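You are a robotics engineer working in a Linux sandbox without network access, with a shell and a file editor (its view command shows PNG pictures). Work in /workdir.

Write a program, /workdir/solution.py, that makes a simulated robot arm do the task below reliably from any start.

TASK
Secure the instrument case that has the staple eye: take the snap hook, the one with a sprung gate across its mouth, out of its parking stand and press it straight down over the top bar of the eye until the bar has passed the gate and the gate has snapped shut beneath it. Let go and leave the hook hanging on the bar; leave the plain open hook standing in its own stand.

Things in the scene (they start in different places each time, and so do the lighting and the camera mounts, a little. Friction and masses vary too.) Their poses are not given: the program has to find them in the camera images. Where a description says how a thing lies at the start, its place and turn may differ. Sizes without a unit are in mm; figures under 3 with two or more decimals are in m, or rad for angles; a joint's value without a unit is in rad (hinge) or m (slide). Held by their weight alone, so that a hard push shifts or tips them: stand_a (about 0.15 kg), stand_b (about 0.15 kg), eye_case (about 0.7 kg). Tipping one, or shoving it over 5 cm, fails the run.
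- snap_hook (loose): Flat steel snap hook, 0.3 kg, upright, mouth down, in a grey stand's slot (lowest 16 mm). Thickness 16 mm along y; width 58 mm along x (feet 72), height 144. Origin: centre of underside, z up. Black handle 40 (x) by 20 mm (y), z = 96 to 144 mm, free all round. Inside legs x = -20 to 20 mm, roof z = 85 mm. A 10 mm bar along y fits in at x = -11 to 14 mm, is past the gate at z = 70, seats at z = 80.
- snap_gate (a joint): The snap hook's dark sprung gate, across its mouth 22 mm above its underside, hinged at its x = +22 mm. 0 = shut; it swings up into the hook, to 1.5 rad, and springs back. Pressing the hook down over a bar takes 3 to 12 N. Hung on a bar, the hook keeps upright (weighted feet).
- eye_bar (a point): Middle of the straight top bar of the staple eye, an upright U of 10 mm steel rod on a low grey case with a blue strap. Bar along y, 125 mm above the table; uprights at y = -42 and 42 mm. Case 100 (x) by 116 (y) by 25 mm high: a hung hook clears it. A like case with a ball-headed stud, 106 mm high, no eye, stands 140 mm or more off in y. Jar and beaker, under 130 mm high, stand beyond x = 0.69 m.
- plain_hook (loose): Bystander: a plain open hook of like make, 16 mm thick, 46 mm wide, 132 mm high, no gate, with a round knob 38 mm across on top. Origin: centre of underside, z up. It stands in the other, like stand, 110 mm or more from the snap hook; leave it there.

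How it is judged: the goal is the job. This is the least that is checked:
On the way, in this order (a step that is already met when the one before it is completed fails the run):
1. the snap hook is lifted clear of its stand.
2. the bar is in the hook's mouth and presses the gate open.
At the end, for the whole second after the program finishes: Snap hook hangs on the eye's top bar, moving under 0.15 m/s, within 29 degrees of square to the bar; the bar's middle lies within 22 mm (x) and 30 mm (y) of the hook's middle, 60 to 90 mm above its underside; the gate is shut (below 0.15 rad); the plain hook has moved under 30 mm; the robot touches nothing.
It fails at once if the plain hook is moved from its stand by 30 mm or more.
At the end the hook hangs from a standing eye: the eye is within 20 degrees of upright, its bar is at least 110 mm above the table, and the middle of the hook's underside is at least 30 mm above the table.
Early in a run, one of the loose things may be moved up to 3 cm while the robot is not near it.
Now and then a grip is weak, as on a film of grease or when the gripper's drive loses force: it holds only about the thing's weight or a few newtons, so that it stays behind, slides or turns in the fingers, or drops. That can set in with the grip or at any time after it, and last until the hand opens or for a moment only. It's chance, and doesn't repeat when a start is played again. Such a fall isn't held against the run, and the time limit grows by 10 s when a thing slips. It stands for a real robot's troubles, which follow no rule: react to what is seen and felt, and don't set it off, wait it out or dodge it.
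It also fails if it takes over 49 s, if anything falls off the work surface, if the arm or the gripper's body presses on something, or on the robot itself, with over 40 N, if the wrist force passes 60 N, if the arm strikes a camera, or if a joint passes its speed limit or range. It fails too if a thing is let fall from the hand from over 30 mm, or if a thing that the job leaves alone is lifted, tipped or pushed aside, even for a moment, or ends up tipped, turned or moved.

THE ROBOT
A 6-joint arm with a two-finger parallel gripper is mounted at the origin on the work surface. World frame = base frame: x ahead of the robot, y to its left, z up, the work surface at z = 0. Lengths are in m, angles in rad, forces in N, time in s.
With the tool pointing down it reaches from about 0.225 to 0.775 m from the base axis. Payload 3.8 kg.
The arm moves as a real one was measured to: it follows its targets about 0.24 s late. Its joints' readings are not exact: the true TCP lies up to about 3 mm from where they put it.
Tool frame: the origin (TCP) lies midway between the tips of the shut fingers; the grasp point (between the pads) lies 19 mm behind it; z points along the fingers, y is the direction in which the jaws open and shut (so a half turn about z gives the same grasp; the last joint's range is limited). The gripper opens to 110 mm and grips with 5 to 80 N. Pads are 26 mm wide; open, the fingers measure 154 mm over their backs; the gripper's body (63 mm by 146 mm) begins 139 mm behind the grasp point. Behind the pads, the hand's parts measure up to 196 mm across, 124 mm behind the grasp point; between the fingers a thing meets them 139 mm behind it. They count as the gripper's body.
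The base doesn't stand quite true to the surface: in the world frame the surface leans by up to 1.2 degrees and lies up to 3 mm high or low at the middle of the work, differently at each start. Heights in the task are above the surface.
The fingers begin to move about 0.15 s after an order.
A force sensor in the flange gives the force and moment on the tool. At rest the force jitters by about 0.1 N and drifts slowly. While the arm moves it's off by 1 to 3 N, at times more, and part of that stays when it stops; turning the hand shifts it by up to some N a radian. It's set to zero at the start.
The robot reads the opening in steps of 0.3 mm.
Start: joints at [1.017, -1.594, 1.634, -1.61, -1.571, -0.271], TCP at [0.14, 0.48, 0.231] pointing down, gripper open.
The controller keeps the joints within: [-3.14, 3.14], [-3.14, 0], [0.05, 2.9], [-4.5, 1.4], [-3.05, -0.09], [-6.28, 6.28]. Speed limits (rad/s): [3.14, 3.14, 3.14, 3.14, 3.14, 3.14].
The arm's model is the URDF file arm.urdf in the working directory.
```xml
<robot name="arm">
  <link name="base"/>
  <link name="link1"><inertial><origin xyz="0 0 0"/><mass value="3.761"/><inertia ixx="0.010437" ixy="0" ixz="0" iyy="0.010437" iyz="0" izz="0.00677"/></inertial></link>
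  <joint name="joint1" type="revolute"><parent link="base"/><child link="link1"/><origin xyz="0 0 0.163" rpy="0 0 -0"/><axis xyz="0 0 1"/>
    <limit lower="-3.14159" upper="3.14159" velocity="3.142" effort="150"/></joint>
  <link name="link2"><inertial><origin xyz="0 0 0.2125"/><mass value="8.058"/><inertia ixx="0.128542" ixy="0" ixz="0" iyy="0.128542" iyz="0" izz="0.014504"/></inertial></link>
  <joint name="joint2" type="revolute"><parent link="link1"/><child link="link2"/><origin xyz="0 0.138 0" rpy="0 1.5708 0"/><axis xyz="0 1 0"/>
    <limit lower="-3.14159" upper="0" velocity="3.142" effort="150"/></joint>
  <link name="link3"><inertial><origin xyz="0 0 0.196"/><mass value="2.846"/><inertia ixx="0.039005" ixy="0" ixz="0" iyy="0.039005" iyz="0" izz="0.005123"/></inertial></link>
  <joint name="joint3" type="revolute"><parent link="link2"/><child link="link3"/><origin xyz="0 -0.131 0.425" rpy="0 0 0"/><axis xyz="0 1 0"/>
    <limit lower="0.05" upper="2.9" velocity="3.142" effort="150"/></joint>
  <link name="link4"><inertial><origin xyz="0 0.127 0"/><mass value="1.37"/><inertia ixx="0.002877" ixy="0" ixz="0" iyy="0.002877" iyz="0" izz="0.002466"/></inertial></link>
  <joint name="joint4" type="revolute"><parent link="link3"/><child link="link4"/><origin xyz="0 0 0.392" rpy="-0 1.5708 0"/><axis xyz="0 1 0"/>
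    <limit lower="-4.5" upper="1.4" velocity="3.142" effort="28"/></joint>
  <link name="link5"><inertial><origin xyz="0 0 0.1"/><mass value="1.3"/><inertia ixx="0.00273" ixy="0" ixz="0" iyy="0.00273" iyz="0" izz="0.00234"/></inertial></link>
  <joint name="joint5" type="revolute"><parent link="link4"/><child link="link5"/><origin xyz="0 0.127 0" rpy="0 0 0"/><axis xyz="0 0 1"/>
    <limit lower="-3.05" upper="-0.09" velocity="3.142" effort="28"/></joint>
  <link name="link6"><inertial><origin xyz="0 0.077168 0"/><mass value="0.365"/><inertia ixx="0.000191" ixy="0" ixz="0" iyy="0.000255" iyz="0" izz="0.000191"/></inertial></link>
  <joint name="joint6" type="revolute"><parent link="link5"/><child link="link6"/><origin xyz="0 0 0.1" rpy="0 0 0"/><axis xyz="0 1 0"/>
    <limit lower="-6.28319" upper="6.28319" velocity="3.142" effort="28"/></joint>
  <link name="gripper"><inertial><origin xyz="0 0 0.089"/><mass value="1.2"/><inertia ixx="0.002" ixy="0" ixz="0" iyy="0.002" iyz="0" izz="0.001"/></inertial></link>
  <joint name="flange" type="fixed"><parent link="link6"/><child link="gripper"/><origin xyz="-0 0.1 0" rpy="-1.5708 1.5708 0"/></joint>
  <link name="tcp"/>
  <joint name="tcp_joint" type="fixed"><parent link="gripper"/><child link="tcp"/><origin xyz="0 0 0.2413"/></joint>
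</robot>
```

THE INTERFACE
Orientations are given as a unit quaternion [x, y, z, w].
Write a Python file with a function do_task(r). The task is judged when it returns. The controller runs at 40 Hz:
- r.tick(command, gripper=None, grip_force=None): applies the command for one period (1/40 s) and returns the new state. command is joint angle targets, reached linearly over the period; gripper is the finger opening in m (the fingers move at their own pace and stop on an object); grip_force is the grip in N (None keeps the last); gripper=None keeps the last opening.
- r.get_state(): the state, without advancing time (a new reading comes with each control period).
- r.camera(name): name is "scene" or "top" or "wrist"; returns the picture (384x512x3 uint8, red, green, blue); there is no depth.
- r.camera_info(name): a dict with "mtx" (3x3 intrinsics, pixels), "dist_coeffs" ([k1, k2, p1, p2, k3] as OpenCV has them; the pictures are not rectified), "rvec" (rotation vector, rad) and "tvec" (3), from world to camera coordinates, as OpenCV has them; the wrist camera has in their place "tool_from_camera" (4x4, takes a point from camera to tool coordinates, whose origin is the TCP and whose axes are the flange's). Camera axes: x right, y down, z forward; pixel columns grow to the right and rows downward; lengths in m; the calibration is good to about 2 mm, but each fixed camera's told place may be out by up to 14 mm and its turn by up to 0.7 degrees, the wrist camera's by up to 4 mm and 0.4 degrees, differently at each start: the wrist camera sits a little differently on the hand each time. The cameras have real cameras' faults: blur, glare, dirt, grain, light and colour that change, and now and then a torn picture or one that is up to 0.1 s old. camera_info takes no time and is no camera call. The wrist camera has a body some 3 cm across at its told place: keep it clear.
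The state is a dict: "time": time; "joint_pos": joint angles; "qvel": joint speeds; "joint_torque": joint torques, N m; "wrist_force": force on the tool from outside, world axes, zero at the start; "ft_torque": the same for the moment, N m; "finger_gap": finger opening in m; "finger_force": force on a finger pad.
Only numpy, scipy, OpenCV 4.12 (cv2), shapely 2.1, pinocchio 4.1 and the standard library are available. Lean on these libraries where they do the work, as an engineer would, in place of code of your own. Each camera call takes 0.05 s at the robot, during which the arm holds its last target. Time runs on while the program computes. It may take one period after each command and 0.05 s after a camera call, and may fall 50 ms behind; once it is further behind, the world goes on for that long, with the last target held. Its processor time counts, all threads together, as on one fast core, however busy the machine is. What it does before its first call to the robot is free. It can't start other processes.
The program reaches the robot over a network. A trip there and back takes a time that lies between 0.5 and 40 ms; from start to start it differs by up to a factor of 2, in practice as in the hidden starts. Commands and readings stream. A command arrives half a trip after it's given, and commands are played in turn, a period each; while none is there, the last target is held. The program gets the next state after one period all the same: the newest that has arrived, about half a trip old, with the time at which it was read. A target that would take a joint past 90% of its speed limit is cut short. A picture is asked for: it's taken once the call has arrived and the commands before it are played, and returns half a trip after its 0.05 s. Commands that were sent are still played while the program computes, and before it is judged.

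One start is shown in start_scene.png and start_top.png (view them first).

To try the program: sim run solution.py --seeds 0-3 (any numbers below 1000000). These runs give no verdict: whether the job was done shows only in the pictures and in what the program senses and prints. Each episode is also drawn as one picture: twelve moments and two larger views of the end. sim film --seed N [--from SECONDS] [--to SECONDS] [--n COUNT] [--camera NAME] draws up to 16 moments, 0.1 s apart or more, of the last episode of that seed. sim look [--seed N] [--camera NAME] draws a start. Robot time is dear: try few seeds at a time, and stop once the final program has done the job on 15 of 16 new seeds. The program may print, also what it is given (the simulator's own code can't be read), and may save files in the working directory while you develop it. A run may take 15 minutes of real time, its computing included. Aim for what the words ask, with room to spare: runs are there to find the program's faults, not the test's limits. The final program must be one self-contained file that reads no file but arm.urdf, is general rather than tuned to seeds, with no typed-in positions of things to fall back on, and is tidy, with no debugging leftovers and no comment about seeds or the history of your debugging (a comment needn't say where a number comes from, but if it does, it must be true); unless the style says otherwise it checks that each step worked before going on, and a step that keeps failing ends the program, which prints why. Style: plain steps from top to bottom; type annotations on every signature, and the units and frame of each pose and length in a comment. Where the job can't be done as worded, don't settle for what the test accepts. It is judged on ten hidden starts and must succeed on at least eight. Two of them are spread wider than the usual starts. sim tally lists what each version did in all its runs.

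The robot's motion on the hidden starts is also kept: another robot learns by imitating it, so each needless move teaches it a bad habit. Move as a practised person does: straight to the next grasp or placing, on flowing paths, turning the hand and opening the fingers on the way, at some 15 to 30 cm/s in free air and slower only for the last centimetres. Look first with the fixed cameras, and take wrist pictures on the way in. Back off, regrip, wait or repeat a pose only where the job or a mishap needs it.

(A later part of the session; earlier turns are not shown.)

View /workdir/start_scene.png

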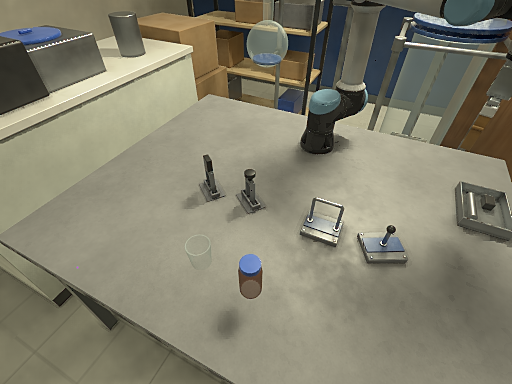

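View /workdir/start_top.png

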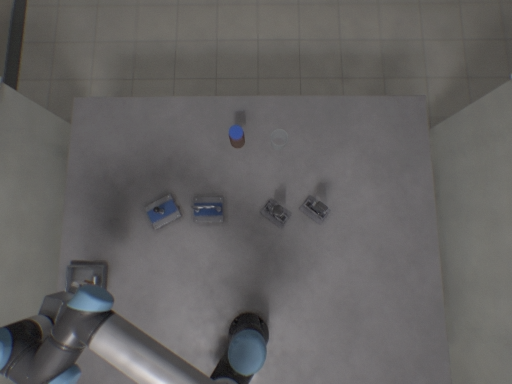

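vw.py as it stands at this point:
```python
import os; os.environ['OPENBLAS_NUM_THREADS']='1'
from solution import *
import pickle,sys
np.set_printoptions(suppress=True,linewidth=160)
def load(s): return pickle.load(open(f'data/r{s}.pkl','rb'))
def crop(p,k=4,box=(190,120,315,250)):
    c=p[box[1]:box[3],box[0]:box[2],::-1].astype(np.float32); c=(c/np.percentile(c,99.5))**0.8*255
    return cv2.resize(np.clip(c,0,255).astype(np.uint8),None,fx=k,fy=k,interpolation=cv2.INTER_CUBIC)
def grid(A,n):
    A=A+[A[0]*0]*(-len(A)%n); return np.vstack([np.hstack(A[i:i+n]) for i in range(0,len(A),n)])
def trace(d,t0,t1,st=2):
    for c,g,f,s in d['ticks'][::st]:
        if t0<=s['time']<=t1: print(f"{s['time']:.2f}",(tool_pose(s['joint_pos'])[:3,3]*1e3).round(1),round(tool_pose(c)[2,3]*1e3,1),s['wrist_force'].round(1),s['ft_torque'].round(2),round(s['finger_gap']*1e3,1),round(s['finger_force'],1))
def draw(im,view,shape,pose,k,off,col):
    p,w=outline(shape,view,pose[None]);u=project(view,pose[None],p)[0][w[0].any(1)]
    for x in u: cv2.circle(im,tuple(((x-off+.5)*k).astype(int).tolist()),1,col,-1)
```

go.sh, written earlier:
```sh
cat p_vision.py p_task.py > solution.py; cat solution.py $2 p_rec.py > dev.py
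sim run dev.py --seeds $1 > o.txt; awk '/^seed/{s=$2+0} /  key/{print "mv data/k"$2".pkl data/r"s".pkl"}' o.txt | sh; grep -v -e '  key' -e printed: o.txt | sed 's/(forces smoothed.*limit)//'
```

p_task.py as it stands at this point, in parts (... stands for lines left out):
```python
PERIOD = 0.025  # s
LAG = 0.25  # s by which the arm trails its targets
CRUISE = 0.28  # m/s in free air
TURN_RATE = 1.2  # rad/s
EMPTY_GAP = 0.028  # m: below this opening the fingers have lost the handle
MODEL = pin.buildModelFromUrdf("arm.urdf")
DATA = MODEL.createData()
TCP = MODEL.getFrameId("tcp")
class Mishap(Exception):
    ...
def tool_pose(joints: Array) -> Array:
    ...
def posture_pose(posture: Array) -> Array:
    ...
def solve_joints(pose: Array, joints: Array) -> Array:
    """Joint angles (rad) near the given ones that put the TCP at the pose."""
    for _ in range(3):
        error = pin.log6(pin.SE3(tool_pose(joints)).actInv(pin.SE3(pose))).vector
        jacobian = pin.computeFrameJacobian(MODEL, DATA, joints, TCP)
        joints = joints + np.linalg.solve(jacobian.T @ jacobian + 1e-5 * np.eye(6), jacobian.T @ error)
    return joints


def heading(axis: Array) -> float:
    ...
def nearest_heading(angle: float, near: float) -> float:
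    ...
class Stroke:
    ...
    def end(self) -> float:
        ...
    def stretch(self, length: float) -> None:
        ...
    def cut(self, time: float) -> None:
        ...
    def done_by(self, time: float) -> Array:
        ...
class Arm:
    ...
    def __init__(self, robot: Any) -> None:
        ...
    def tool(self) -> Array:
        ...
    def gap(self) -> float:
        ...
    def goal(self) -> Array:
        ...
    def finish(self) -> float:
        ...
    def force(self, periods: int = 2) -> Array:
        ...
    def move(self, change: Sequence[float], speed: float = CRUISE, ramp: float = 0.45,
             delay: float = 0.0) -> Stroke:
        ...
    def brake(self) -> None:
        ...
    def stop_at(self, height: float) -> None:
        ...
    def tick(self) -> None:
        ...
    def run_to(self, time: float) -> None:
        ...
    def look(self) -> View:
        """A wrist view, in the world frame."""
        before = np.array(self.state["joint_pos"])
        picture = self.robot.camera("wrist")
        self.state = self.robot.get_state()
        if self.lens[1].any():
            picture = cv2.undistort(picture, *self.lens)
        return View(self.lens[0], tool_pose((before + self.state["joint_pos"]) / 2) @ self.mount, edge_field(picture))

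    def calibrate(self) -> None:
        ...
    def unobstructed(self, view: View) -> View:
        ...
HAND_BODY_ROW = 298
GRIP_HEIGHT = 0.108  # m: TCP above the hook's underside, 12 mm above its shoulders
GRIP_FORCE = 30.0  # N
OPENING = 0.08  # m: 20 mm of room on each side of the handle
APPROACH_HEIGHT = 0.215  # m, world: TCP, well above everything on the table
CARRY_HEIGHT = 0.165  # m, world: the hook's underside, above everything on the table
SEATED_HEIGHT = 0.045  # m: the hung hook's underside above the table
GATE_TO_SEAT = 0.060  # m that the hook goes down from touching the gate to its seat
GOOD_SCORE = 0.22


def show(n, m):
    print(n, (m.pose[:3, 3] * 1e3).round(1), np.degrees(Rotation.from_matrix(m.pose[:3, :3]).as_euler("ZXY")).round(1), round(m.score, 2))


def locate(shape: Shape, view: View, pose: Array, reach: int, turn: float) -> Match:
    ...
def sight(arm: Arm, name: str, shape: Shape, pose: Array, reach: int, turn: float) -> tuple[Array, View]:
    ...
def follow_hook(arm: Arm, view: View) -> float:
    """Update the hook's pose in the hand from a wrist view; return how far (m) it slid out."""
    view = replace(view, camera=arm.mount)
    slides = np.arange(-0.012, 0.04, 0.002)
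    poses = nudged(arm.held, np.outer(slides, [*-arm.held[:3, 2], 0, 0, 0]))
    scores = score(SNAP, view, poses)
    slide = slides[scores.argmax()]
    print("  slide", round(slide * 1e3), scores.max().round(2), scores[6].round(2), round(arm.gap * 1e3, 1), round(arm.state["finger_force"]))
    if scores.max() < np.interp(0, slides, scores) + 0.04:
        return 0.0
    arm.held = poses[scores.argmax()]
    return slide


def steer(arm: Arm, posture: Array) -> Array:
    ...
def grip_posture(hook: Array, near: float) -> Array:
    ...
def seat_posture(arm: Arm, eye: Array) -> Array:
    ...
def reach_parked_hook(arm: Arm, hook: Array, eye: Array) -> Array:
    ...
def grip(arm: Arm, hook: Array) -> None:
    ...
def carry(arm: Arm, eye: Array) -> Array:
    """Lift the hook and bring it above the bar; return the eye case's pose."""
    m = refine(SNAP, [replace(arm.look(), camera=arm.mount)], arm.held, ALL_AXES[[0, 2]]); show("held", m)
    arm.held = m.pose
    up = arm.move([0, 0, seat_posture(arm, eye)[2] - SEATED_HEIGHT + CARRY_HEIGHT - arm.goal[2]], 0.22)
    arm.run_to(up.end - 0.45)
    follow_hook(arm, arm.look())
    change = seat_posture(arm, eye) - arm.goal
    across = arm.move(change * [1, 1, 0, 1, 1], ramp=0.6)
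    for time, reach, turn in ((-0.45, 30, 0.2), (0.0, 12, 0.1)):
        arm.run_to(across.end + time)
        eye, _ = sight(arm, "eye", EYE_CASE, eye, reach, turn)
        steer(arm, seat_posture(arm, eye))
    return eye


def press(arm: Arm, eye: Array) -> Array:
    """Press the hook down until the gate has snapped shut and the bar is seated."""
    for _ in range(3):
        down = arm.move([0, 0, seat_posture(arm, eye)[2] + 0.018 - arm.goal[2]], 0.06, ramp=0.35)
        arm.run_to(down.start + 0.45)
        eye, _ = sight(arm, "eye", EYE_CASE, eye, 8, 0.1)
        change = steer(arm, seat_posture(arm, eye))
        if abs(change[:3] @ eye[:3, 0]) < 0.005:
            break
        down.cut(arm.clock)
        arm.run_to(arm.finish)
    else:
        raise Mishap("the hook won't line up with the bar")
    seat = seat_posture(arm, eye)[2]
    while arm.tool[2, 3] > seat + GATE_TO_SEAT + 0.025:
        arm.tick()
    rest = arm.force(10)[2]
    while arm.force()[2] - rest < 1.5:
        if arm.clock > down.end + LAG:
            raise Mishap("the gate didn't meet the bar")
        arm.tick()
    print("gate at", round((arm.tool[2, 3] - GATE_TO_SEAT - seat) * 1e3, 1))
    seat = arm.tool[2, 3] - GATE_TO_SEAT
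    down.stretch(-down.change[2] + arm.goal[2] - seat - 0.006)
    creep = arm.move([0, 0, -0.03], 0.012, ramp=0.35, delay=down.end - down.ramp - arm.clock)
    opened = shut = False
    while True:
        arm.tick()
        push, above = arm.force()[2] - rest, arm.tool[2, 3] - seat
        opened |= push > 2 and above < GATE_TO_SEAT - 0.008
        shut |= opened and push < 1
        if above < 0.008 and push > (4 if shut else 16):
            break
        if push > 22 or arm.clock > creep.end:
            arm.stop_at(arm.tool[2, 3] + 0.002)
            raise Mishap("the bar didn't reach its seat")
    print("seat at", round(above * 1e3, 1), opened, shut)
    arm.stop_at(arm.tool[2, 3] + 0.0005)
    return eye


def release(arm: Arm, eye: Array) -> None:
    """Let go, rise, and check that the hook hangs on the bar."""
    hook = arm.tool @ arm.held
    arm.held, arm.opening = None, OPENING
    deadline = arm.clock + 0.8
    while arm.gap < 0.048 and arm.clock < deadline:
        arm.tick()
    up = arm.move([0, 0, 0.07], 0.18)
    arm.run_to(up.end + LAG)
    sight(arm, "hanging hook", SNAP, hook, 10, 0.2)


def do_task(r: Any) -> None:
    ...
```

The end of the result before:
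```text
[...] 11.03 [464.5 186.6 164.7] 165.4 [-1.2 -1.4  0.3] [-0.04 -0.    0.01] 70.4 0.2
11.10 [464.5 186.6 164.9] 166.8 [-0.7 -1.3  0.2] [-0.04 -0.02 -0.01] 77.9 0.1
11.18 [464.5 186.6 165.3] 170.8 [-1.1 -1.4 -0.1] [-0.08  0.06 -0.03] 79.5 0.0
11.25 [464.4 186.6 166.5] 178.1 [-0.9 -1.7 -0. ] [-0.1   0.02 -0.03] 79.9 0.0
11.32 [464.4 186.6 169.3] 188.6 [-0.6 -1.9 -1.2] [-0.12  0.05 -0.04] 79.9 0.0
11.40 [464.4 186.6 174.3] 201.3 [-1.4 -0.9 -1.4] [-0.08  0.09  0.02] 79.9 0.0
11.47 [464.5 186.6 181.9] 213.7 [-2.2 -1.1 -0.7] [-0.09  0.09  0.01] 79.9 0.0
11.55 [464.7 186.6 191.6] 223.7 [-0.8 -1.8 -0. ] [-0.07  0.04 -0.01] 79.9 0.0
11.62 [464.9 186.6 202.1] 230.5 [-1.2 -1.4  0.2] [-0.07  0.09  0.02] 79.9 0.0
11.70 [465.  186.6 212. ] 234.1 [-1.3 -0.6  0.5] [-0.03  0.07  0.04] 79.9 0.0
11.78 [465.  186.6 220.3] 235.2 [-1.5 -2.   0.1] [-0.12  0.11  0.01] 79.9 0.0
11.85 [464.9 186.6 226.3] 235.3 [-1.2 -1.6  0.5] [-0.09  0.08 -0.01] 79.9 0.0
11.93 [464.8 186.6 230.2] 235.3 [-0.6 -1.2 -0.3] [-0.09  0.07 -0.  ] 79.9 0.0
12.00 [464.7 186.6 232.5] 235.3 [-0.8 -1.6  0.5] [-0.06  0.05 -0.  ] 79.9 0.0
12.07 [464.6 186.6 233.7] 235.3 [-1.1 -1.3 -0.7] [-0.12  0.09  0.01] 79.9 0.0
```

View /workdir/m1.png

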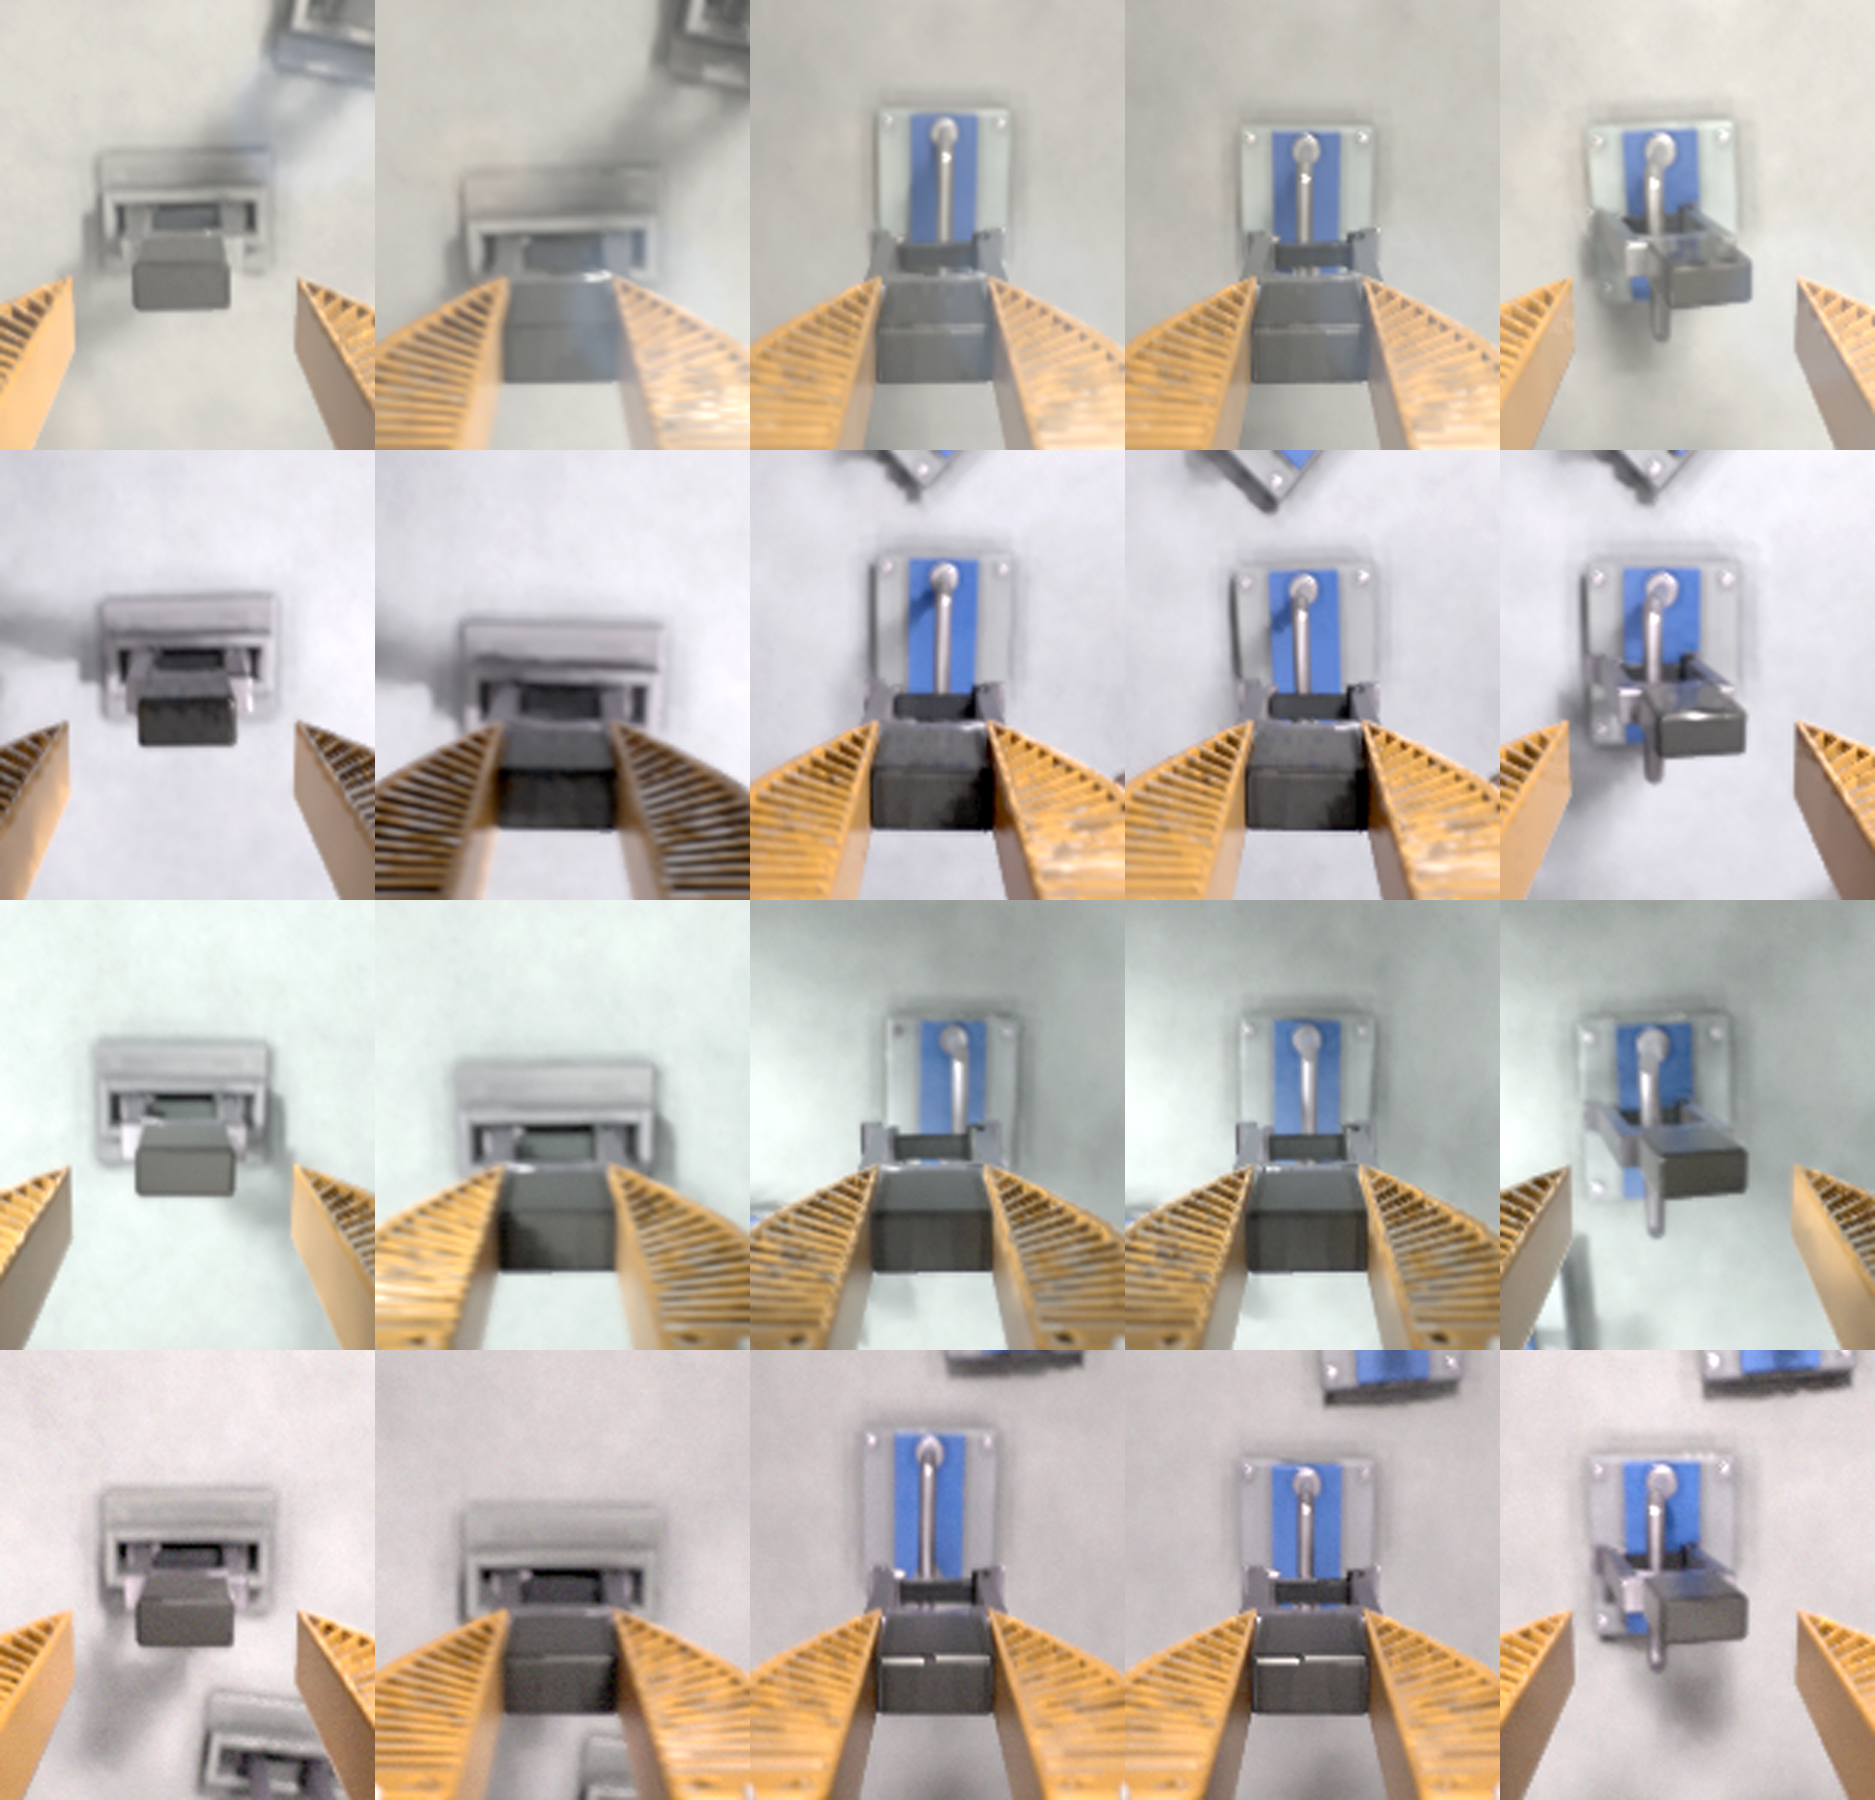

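```bash
cd /workdir; python - <<'E'
s=open('p_task.py').read()
s=s.replace('''        before = np.array(self.state["joint_pos"])
        picture = self.robot.camera("wrist")
        self.state = self.robot.get_state()
''','''        before = self.robot.get_state()
        picture = self.robot.camera("wrist")
        self.state = after = self.robot.get_state()
        back = 0.055 / max(after["time"] - before["time"], 0.05)  # it is taken as the call begins
        joints = after["joint_pos"] + back * np.subtract(before["joint_pos"], after["joint_pos"])
''').replace('tool_pose((before + self.state["joint_pos"]) / 2)','tool_pose(joints)')
s=s.replace("arm.held, ALL_AXES[[0, 2]])","arm.held, ALL_AXES[:1])")
s=s.replace("if scores.max() < np.interp(0, slides, scores) + 0.04:","if abs(slide) < 0.005 or scores.max() < np.interp(0, slides, scores) + 0.04:")
s=s.replace("GOOD_SCORE = 0.22","GOOD_SCORE = 0.18")
s=s.replace("- seat - 0.006)","- seat - 0.008)")
s=s.replace('''        shut |= opened and push < 1
''','''        if opened and not shut and push < 1:
            shut = True
            m = locate(EYE_CASE, arm.unobstructed(arm.look()), eye, 12, 0.15); show("shoved", m)
            if m.score > GOOD_SCORE:
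                eye = m.pose
                arm.move(eye[:3, 0] * ((seat_posture(arm, eye) - arm.goal)[:3] @ eye[:3, 0]), ramp=0.25)
''')
s=s.replace('''    sight(arm, "hanging hook", SNAP, hook, 10, 0.2)
''','''    view = arm.unobstructed(arm.look())
    swings = nudged(hook @ make_pose([0, 0, 0.08]), np.outer(np.linspace(-0.4, 0.4, 9), [0, 0, 0, *hook[:3, 1]])) @ make_pose([0, 0, -0.08])
    show("hang", refine(SNAP, [view], best_of(search(SNAP, view, swings, 5)).pose, ALL_AXES[[0, 1, 3, 4, 5]]))
''')
open('p_task.py','w').write(s)
E
sh go.sh 6-13 | grep -v -e plain -e stud
```

```text
seed 6: ran (15.02 s, 0.19 s of it while the program computed)
  peaks : {'wrist_N': 7.83, 'joint_speed': 0.35}
    snap [ 610.6 -371.1    6. ] [41.7  0.   0. ] 0.38
    eye [546.6 184.2  -0. ] [21.1  0.   0. ] 0.43
    snap hook [ 605.  -370.2    6. ] [39.4  0.   0. ] 0.39
    snap hook [ 606.  -371.5    6. ] [39.4  0.   0. ] 0.35
       z [ 606.  -372.     3.8] [39.4  0.   0. ] 0.35
    snap hook [ 606. -372.    6.] [40.6  0.   0. ] 0.36
       z [ 606.5 -372.5    3.8] [40.6  0.   0. ] 0.36
    held [ -0.5   0.  108. ] [  90.    0. -180.] 0.35
      slide 0 0.43 0.43 38.1 30
      slide 0 0.35 0.35 38.1 30
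    eye [571.8 178.4  -0. ] [21.7  0.   0. ] 0.39
      slide -2 0.36 0.36 38.1 30
    eye [570.3 181.5  -0. ] [21.1  0.   0. ] 0.25
      slide 0 0.36 0.36 38.1 30
    eye [571.5 180.7  -0. ] [21.7  0.   0. ] 0.2
    gate at 4.5
    shoved [554.9 173.8  -0. ] [20.6  0.   0. ] 0.15
    seat at 2.4 True True
    hang [551.3 172.1  53.5] [21.7 -0.3 12.2] 0.22
seed 7: ran (13.77 s, 0.23 s of it while the program computed)
  peaks : {'wrist_N': 10.49, 'joint_speed': 0.44}
    snap [ 391.7 -161.4    6. ] [45.7  0.   0. ] 0.4
    eye [538.4 186.8   0. ] [8.6 0.  0. ] 0.45
    snap hook [ 394.8 -164.4    6. ] [45.7  0.   0. ] 0.43
    snap hook [ 394.8 -166.7    6. ] [46.9  0.   0. ] 0.44
       z [ 394.8 -166.7    6. ] [46.9  0.   0. ] 0.44
    snap hook [ 394.8 -166.7    6. ] [46.3  0.   0. ] 0.44
       z [ 395.3 -166.7    3.8] [45.7  0.   0. ] 0.44
    held [ -1.  -0. 108.] [  90.    0. -180.] 0.34
      slide 0 0.4 0.4 38.1 30
      slide 0 0.45 0.45 38.1 30
    eye [532.6 172.5   0. ] [7.4 0.  0. ] 0.51
      slide 0 0.42 0.42 38.1 30
    eye [531.8 174.    0. ] [5.1 0.  0. ] 0.33
      slide 0 0.41 0.41 38.1 30
    eye [531.3 173.8   0. ] [5.7 0.  0. ] 0.3
    gate at 9.1
    shoved [518.4 171.9   0. ] [6.3 0.  0. ] 0.26
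    seat at -2.6 True True
    hang [527.  173.1  51.9] [ 9.7  0.2 -4.6] 0.31
seed 8: ran (14.26 s, 0.18 s of it while the program computed)
  peaks : {'wrist_N': 8.0, 'joint_speed': 0.39}
    snap [ 542.7 -205.4    6. ] [53.7  0.   0. ] 0.35
    eye [634.7 147.    0. ] [30.8  0.   0. ] 0.46
    snap hook [ 536.  -202.1    6. ] [53.7  0.   0. ] 0.46
    snap hook [ 536.3 -204.1    6. ] [56.6  0.   0. ] 0.43
       z [ 536.8 -204.1    3.8] [56.  0.  0.] 0.43
    snap hook [ 536.3 -204.1    6. ] [54.3  0.   0. ] 0.47
       z [ 536.3 -204.1    4.5] [54.3  0.   0. ] 0.48
    held [  0.5  -0.  108. ] [ 90.   0. 180.] 0.37
      slide 4 0.48 0.44 38.1 30
      slide 4 0.52 0.44 38.1 30
    eye [642.  153.2   0. ] [29.7  0.   0. ] 0.47
      slide 4 0.46 0.39 38.1 30
    eye [640.2 158.3   0. ] [30.3  0.   0. ] 0.37
      slide 4 0.44 0.39 38.1 30
    eye [639.7 159.8   0. ] [29.7  0.   0. ] 0.3
    gate at 1.5
    shoved [626.2 152.3   0. ] [31.4  0.   0. ] 0.22
    seat at -3.8 True True
    hang [639.3 160.1  43.1] [30.8  0.  -5.7] 0.33
seed 9: ran (14.47 s, 0.17 s of it while the program computed)
  peaks : {'wrist_N': 5.07, 'joint_speed': 0.41}
    snap [ 453.2 -162.2    6. ] [49.1  0.   0. ] 0.35
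    eye [576.5 401.8   0. ] [9.7 0.  0. ] 0.4
    snap hook [ 445.7 -168.3    6. ] [48.  0.  0.] 0.39
    snap hook [ 446.3 -170.1    6. ] [49.1  0.   0. ] 0.44
       z [ 445.8 -170.6    5.3] [49.1  0.   0. ] 0.44
    snap hook [ 445.8 -170.6    6. ] [49.1  0.   0. ] 0.44
       z [ 445.8 -170.6    6. ] [49.1  0.   0. ] 0.44
    held [  1.  -0. 108.] [  90.    0. -180.] 0.36
      slide 2 0.42 0.4 38.1 30
      slide 2 0.44 0.43 38.1 30
    eye [590.5 404.2   0. ] [8.6 0.  0. ] 0.45
      slide 0 0.4 0.4 38.1 30
    eye [593.2 405.4   0. ] [11.4  0.   0. ] 0.33
      slide 0 0.44 0.44 38.1 30
    eye [590.7 405.4   0. ] [8.6 0.  0. ] 0.28
    gate at -1.7
    shoved [575. 402.   0.] [9.7 0.  0. ] 0.22
    seat at -0.1 True True
    hang [576.2 404.9  43.3] [ 9.1  0.  -0. ] 0.34
seed 10: ran (15.25 s, 0.18 s of it while the program computed)
  peaks : {'wrist_N': 6.48, 'joint_speed': 0.37}
    snap [ 600.  -256.9    6. ] [54.8  0.   0. ] 0.41
    eye [512.1 218.7   0. ] [8. 0. 0.] 0.4
    snap hook [ 598.1 -263.2    6. ] [56.  0.  0.] 0.39
    snap hook [ 599.8 -265.9    6. ] [55.4  0.   0. ] 0.45
       z [ 599.8 -265.9    6.8] [55.4  0.   0. ] 0.45
    snap hook [ 599.8 -265.4    6. ] [54.8  0.   0. ] 0.43
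       z [ 599.8 -265.4    6. ] [54.8  0.   0. ] 0.43
    held [  0.5  -0.  108. ] [  90.    0. -180.] 0.39
      slide 0 0.4 0.4 38.1 30
      slide 4 0.39 0.37 38.1 30
    eye [519.7 188.9   0. ] [7.4 0.  0. ] 0.51
      slide 4 0.38 0.32 38.1 30
    eye [523.2 191.1   0. ] [15.4  0.   0. ] 0.27
      slide 2 0.35 0.32 38.1 30
    eye [517.7 189.2   0. ] [5.1 0.  0. ] 0.27
      slide 4 0.35 0.32 38.1 30
    eye [521.2 190.8   0. ] [12.6  0.   0. ] 0.27
    gate at 8.6
    shoved [505.7 187.    0. ] [11.4  0.   0. ] 0.23
    seat at -2.8 True True
    hang [518.  190.4  51.2] [10.9  0.1 -5.2] 0.29
seed 11: ran (14.56 s, 0.28 s of it while the program computed)
  peaks : {'wrist_N': 13.29, 'joint_speed': 0.4}
    snap [ 378.2 -230.9    6. ] [21.1  0.   0. ] 0.38
    eye [346.6 230.1   0. ] [33.1  0.   0. ] 0.41
    snap hook [ 383.7 -226.5    6. ] [20.6  0.   0. ] 0.42
    snap hook [ 384.3 -228.     6. ] [21.7  0.   0. ] 0.42
       z [ 384.8 -229.5   -1.5] [21.7  0.   0. ] 0.44
    snap hook [ 383.8 -228.5    6. ] [23.4  0.   0. ] 0.45
       z [ 384.3 -229.     2.2] [22.9  0.   0. ] 0.46
    held [ -1.5   0.  108. ] [ 90.   0. 180.] 0.33
      slide -2 0.33 0.33 38.1 30
      slide -2 0.33 0.3 38.1 30
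    eye [347.3 256.6   0. ] [33.1  0.   0. ] 0.44
      slide -2 0.3 0.28 38.1 30
    eye [345.8 263.2   0. ] [34.3  0.   0. ] 0.34
      slide -2 0.28 0.26 38.1 30
    eye [344.4 260.4   0. ] [29.7  0.   0. ] 0.26
    gate at -3.0
    shoved [334.8 251.6   0. ] [32.6  0.   0. ] 0.21
    seat at -3.3 True True
    hang [334.3 249.9  38.8] [28.6 -0.8 -0.2] 0.37
seed 12: ran (14.27 s, 0.17 s of it while the program computed)
  peaks : {'wrist_N': 7.82, 'joint_speed': 0.4}
    snap [ 445.9 -215.7    6. ] [39.4  0.   0. ] 0.35
    eye [663.8 140.3  -0. ] [21.1  0.   0. ] 0.44
    snap hook [ 441.8 -225.4    6. ] [38.3  0.   0. ] 0.42
    snap hook [ 442.  -226.7    6. ] [38.9  0.   0. ] 0.37
       z [ 442.  -227.2    3.8] [38.9  0.   0. ] 0.37
    snap hook [ 442.5 -226.7    6. ] [38.3  0.   0. ] 0.4
       z [ 442.5 -226.7    6. ] [38.3  0.   0. ] 0.4
    held [ -1.  -0. 108.] [ 90.   0. 180.] 0.3
      slide 2 0.36 0.34 38.1 30
      slide 2 0.46 0.45 38.1 30
    eye [645.8 142.   -0. ] [22.9  0.   0. ] 0.42
      slide 2 0.44 0.43 38.1 30
    eye [646.5 145.5  -0. ] [22.3  0.   0. ] 0.38
      slide 2 0.44 0.43 38.1 30
    eye [647. 145.  -0.] [22.9  0.   0. ] 0.33
    gate at 1.5
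    shoved [633.6 139.7  -0. ] [22.9  0.   0. ] 0.26
    seat at -3.1 True True
    hang [648.1 144.9  43.9] [23.4 -0.4 -6.8] 0.36
seed 13: ran (13.79 s, 0.21 s of it while the program computed)
  peaks : {'wrist_N': 10.96, 'joint_speed': 0.43}
    snap [ 413.4 -198.5    6. ] [46.3  0.   0. ] 0.37
    eye [500.  107.2   0. ] [9.1 0.  0. ] 0.42
    snap hook [ 407.5 -204.     6. ] [48.  0.  0.] 0.44
    snap hook [ 408.1 -205.8    6. ] [48.  0.  0.] 0.47
       z [ 408.1 -205.3    7.5] [48.6  0.   0. ] 0.47
    snap hook [ 409.1 -206.3    6. ] [47.4  0.   0. ] 0.47
       z [ 408.6 -205.8    9. ] [47.4  0.   0. ] 0.48
    held [ -0.  -0. 108.] [  90.    0. -180.] 0.4
      slide 2 0.45 0.43 37.8 30
      slide 2 0.48 0.48 38.1 30
    eye [489.6  72.2   0. ] [9.1 0.  0. ] 0.48
      slide 0 0.44 0.44 38.1 30
    eye [488.8  73.1   0. ] [8.6 0.  0. ] 0.28
      slide 0 0.45 0.45 38.1 30
    eye [489.3  73.6   0. ] [9.1 0.  0. ] 0.3
    gate at 6.0
    shoved [474.2  70.9   0. ] [10.3  0.   0. ] 0.25
    seat at -3.6 True True
    hang [475.   71.4  47.4] [9.7 0.  0. ] 0.37
seed 6 drawn, picture: /workdir/pics/film_38_6.png
seed 7 drawn, picture: /workdir/pics/film_38_7.png
seed 8 drawn, picture: /workdir/pics/film_38_8.png
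seed 9 drawn, picture: /workdir/pics/film_38_9.png
seed 10 drawn, picture: /workdir/pics/film_38_10.png
seed 11 drawn, picture: /workdir/pics/film_38_11.png
seed 12 drawn, picture: /workdir/pics/film_38_12.png
seed 13 drawn, picture: /workdir/pics/film_38_13.png
8 run
```

```bash
cd /workdir; python -c "
from vw import *
A=[]
for s in (6,7,8,9,10,13):
    d=load(s);P=d['pics']
    A+=[crop(P[i][1],3,(190,110,315,260)) for i in (-5,-4,-3,-2,-1)]
cv2.imwrite('m1.png',grid(A,5))
d=load(8);t=d['pics'][-2][2]['time'];trace(d,t-.9,t+1.8,2)"
```

View /workdir/m1.png

```text
9.32 [639.5 159.9 235.3] 222.0 [ 5.1 -0.7 -2.6] [ 0.02 -0.01 -0.07] 38.1 30.0
9.38 [639.5 160.  232.4] 219.0 [ 5.5 -0.2 -1.8] [ 0.03 -0.   -0.09] 38.1 30.0
9.43 [639.4 160.1 229.4] 216.0 [ 4.3  0.3 -3.4] [ 0.02  0.01 -0.07] 38.1 30.0
9.47 [639.4 160.1 226.4] 213.0 [ 4.5  0.5 -3.6] [ 0.01 -0.   -0.1 ] 38.1 30.0
9.53 [639.4 160.2 223.4] 210.0 [ 4.1  0.5 -2.9] [ 0.01  0.   -0.08] 38.1 30.0
9.57 [639.4 160.2 220.4] 207.0 [ 5.3  0.1 -2.7] [-0.  -0.  -0.1] 38.1 30.0
9.62 [639.4 160.2 217.4] 204.0 [ 5.  -0.3 -3. ] [ 0.    0.   -0.09] 38.1 30.0
9.68 [639.5 160.2 214.5] 201.0 [ 5.1 -1.   0.6] [ 0.06  0.   -0.1 ] 38.1 30.0
9.72 [639.5 160.2 211.7] 198.0 [ 5.  -0.2  0.7] [ 0.07 -0.05 -0.08] 38.1 30.0
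9.78 [639.6 160.3 208.8] 195.0 [ 6.  -0.4  2. ] [ 0.19 -0.27 -0.11] 38.1 30.0
9.82 [639.7 160.3 205.9] 192.0 [6.9 0.7 2.1] [ 0.31 -0.47 -0.09] 38.1 30.0
9.88 [639.8 160.3 203. ] 189.0 [7.3 1.1 1.5] [ 0.42 -0.68 -0.11] 38.1 30.0
9.93 [639.9 160.4 200. ] 186.0 [7.5 1.5 1.6] [ 0.53 -0.84 -0.09] 38.1 30.0
9.97 [639.9 160.4 197.1] 183.0 [6.5 0.4 1.4] [ 0.53 -0.86 -0.08] 38.1 30.0
10.03 [639.9 160.4 194. ] 180.0 [6.7 0.5 0.9] [ 0.46 -0.74 -0.06] 38.1 30.0
10.07 [639.8 160.4 190.9] 177.0 [5.7 0.7 0.8] [ 0.37 -0.6  -0.06] 38.1 30.0
10.12 [639.7 160.4 187.9] 174.0 [ 6.1  0.3 -0.3] [ 0.31 -0.5  -0.08] 38.1 30.0
10.18 [639.7 160.3 184.8] 171.0 [ 3.8 -0.7 -0.3] [-0.21  0.46 -0.07] 38.1 30.1
10.22 [639.4 160.2 181.6] 168.2 [ 4.9 -1.3 -6.9] [-0.17  0.18 -0.1 ] 38.1 30.0
10.33 [639.3 160.2 175.1] 165.7 [ 5.1 -1.  -3.7] [-0.04  0.07 -0.09] 38.1 30.0
10.38 [639.3 160.2 172.8] 163.8 [ 5.1 -0.6 -3.1] [-0.03  0.07 -0.1 ] 38.1 30.0
10.43 [639.2 160.1 170.7] 162.3 [ 5.4 -0.1 -2. ] [ 0.02 -0.   -0.09] 38.1 30.0
10.48 [638.9 159.9 168.6] 161.3 [ 5.9 -0.2 -3.5] [ 0.07 -0.1  -0.09] 38.1 30.0
10.53 [638.  159.4 166.7] 160.6 [ 5.9  0.1 -3.1] [ 0.08 -0.11 -0.09] 38.1 30.0
10.58 [636.4 158.4 165. ] 160.0 [ 6.   0.6 -2.9] [ 0.07 -0.08 -0.11] 38.1 30.0
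10.63 [634.4 157.2 163.6] 159.4 [ 5.8  0.2 -2.3] [ 0.03 -0.   -0.1 ] 38.1 30.0
10.68 [632.4 156.  162.4] 158.8 [ 5.4 -0.1 -2.9] [-0.03  0.05 -0.1 ] 38.1 30.0
10.73 [630.6 154.9 161.4] 158.2 [ 5.6 -0.7 -3. ] [-0.05  0.05 -0.1 ] 38.1 30.0
10.78 [629.3 154.1 160.6] 157.6 [ 6.1  0.  -3.4] [-0.03  0.06 -0.11] 38.1 30.0
10.83 [628.3 153.5 159.8] 157.0 [ 5.7 -1.2 -2.7] [-0.02  0.05 -0.1 ] 38.1 30.0
10.88 [627.6 153.1 159.1] 156.4 [ 5.4 -0.8 -3.5] [-0.01  0.04 -0.1 ] 38.1 30.0
10.93 [627.2 152.8 158.5] 155.8 [ 4.9 -0.6 -2.8] [ 0.    0.02 -0.09] 38.1 30.0
10.98 [626.8 152.6 157.8] 155.2 [ 5.4 -0.  -2.6] [ 0.01  0.01 -0.09] 38.1 30.0
11.03 [626.6 152.4 157.1] 154.6 [ 5.3 -0.2 -2. ] [ 0.02  0.02 -0.09] 38.1 30.0
11.08 [626.4 152.3 156.5] 154.0 [ 5.2 -0.8 -3. ] [ 0.01  0.   -0.1 ] 38.1 30.0
11.13 [626.3 152.3 155.8] 153.4 [ 5.4 -0.2 -3.3] [ 0.    0.01 -0.1 ] 38.1 30.0
11.18 [626.2 152.2 155.2] 152.8 [ 5.1  0.2 -3.1] [-0.    0.01 -0.09] 38.1 30.0
11.23 [626.2 152.2 154.6] 152.2 [ 5.2  0.2 -3. ] [ 0.01 -0.01 -0.1 ] 38.1 30.0
11.28 [626.2 152.2 154. ] 151.6 [ 5.3  0.3 -2.7] [ 0.01  0.01 -0.09] 38.1 30.0
11.33 [626.1 152.2 153.4] 151.0 [ 5.3 -0.4 -2.4] [ 0.01 -0.   -0.1 ] 38.1 30.0
11.38 [626.1 152.2 152.8] 150.4 [ 5.7 -0.7 -3.1] [ 0.   -0.   -0.09] 38.1 30.0
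11.43 [626.1 152.2 152.2] 149.8 [ 4.7  0.4 -3.2] [-0.    0.01 -0.08] 38.1 30.0
11.48 [626.1 152.2 151.6] 149.2 [ 5.4 -0.6 -3.7] [ 0.01  0.01 -0.08] 38.1 30.0
11.53 [626.1 152.2 151. ] 148.6 [ 5.6 -0.7 -0.8] [ 0.13 -0.15 -0.1 ] 38.1 30.0
11.58 [626.4 152.2 150.7] 148.0 [ 5.6 -0.9  3.6] [ 0.05  0.05 -0.08] 38.1 30.0
11.63 [626.5 152.2 150.5] 151.2 [ 4.2 -0.9  8.3] [-0.08  0.53 -0.09] 38.1 30.0
11.68 [626.5 152.2 150.5] 151.2 [ 4.  -1.1  7.8] [-0.06  0.53 -0.08] 38.1 30.0
11.73 [626.5 152.2 150.6] 151.2 [ 5.3 -0.6  4.6] [ 0.06  0.2  -0.1 ] 38.1 30.0
11.78 [626.4 152.2 150.7] 151.2 [ 5.8 -0.9  0.2] [ 0.02  0.01 -0.1 ] 47.3 0.0
11.83 [626.3 152.2 150.6] 151.2 [ 5.5 -1.3  0. ] [-0.   -0.01 -0.1 ] 63.9 0.0
11.88 [626.3 152.2 150.8] 151.6 [ 5.6 -0.9  0.2] [ 0.02  0.   -0.09] 74.3 0.0
11.93 [626.3 152.2 150.9] 152.7 [ 5.6 -1.1 -0.1] [ 0.02 -0.   -0.1 ] 77.9 0.0
11.98 [626.3 152.2 151.1] 155.1 [ 5.5 -0.9  0.2] [ 0.01 -0.01 -0.09] 79.2 0.0
```

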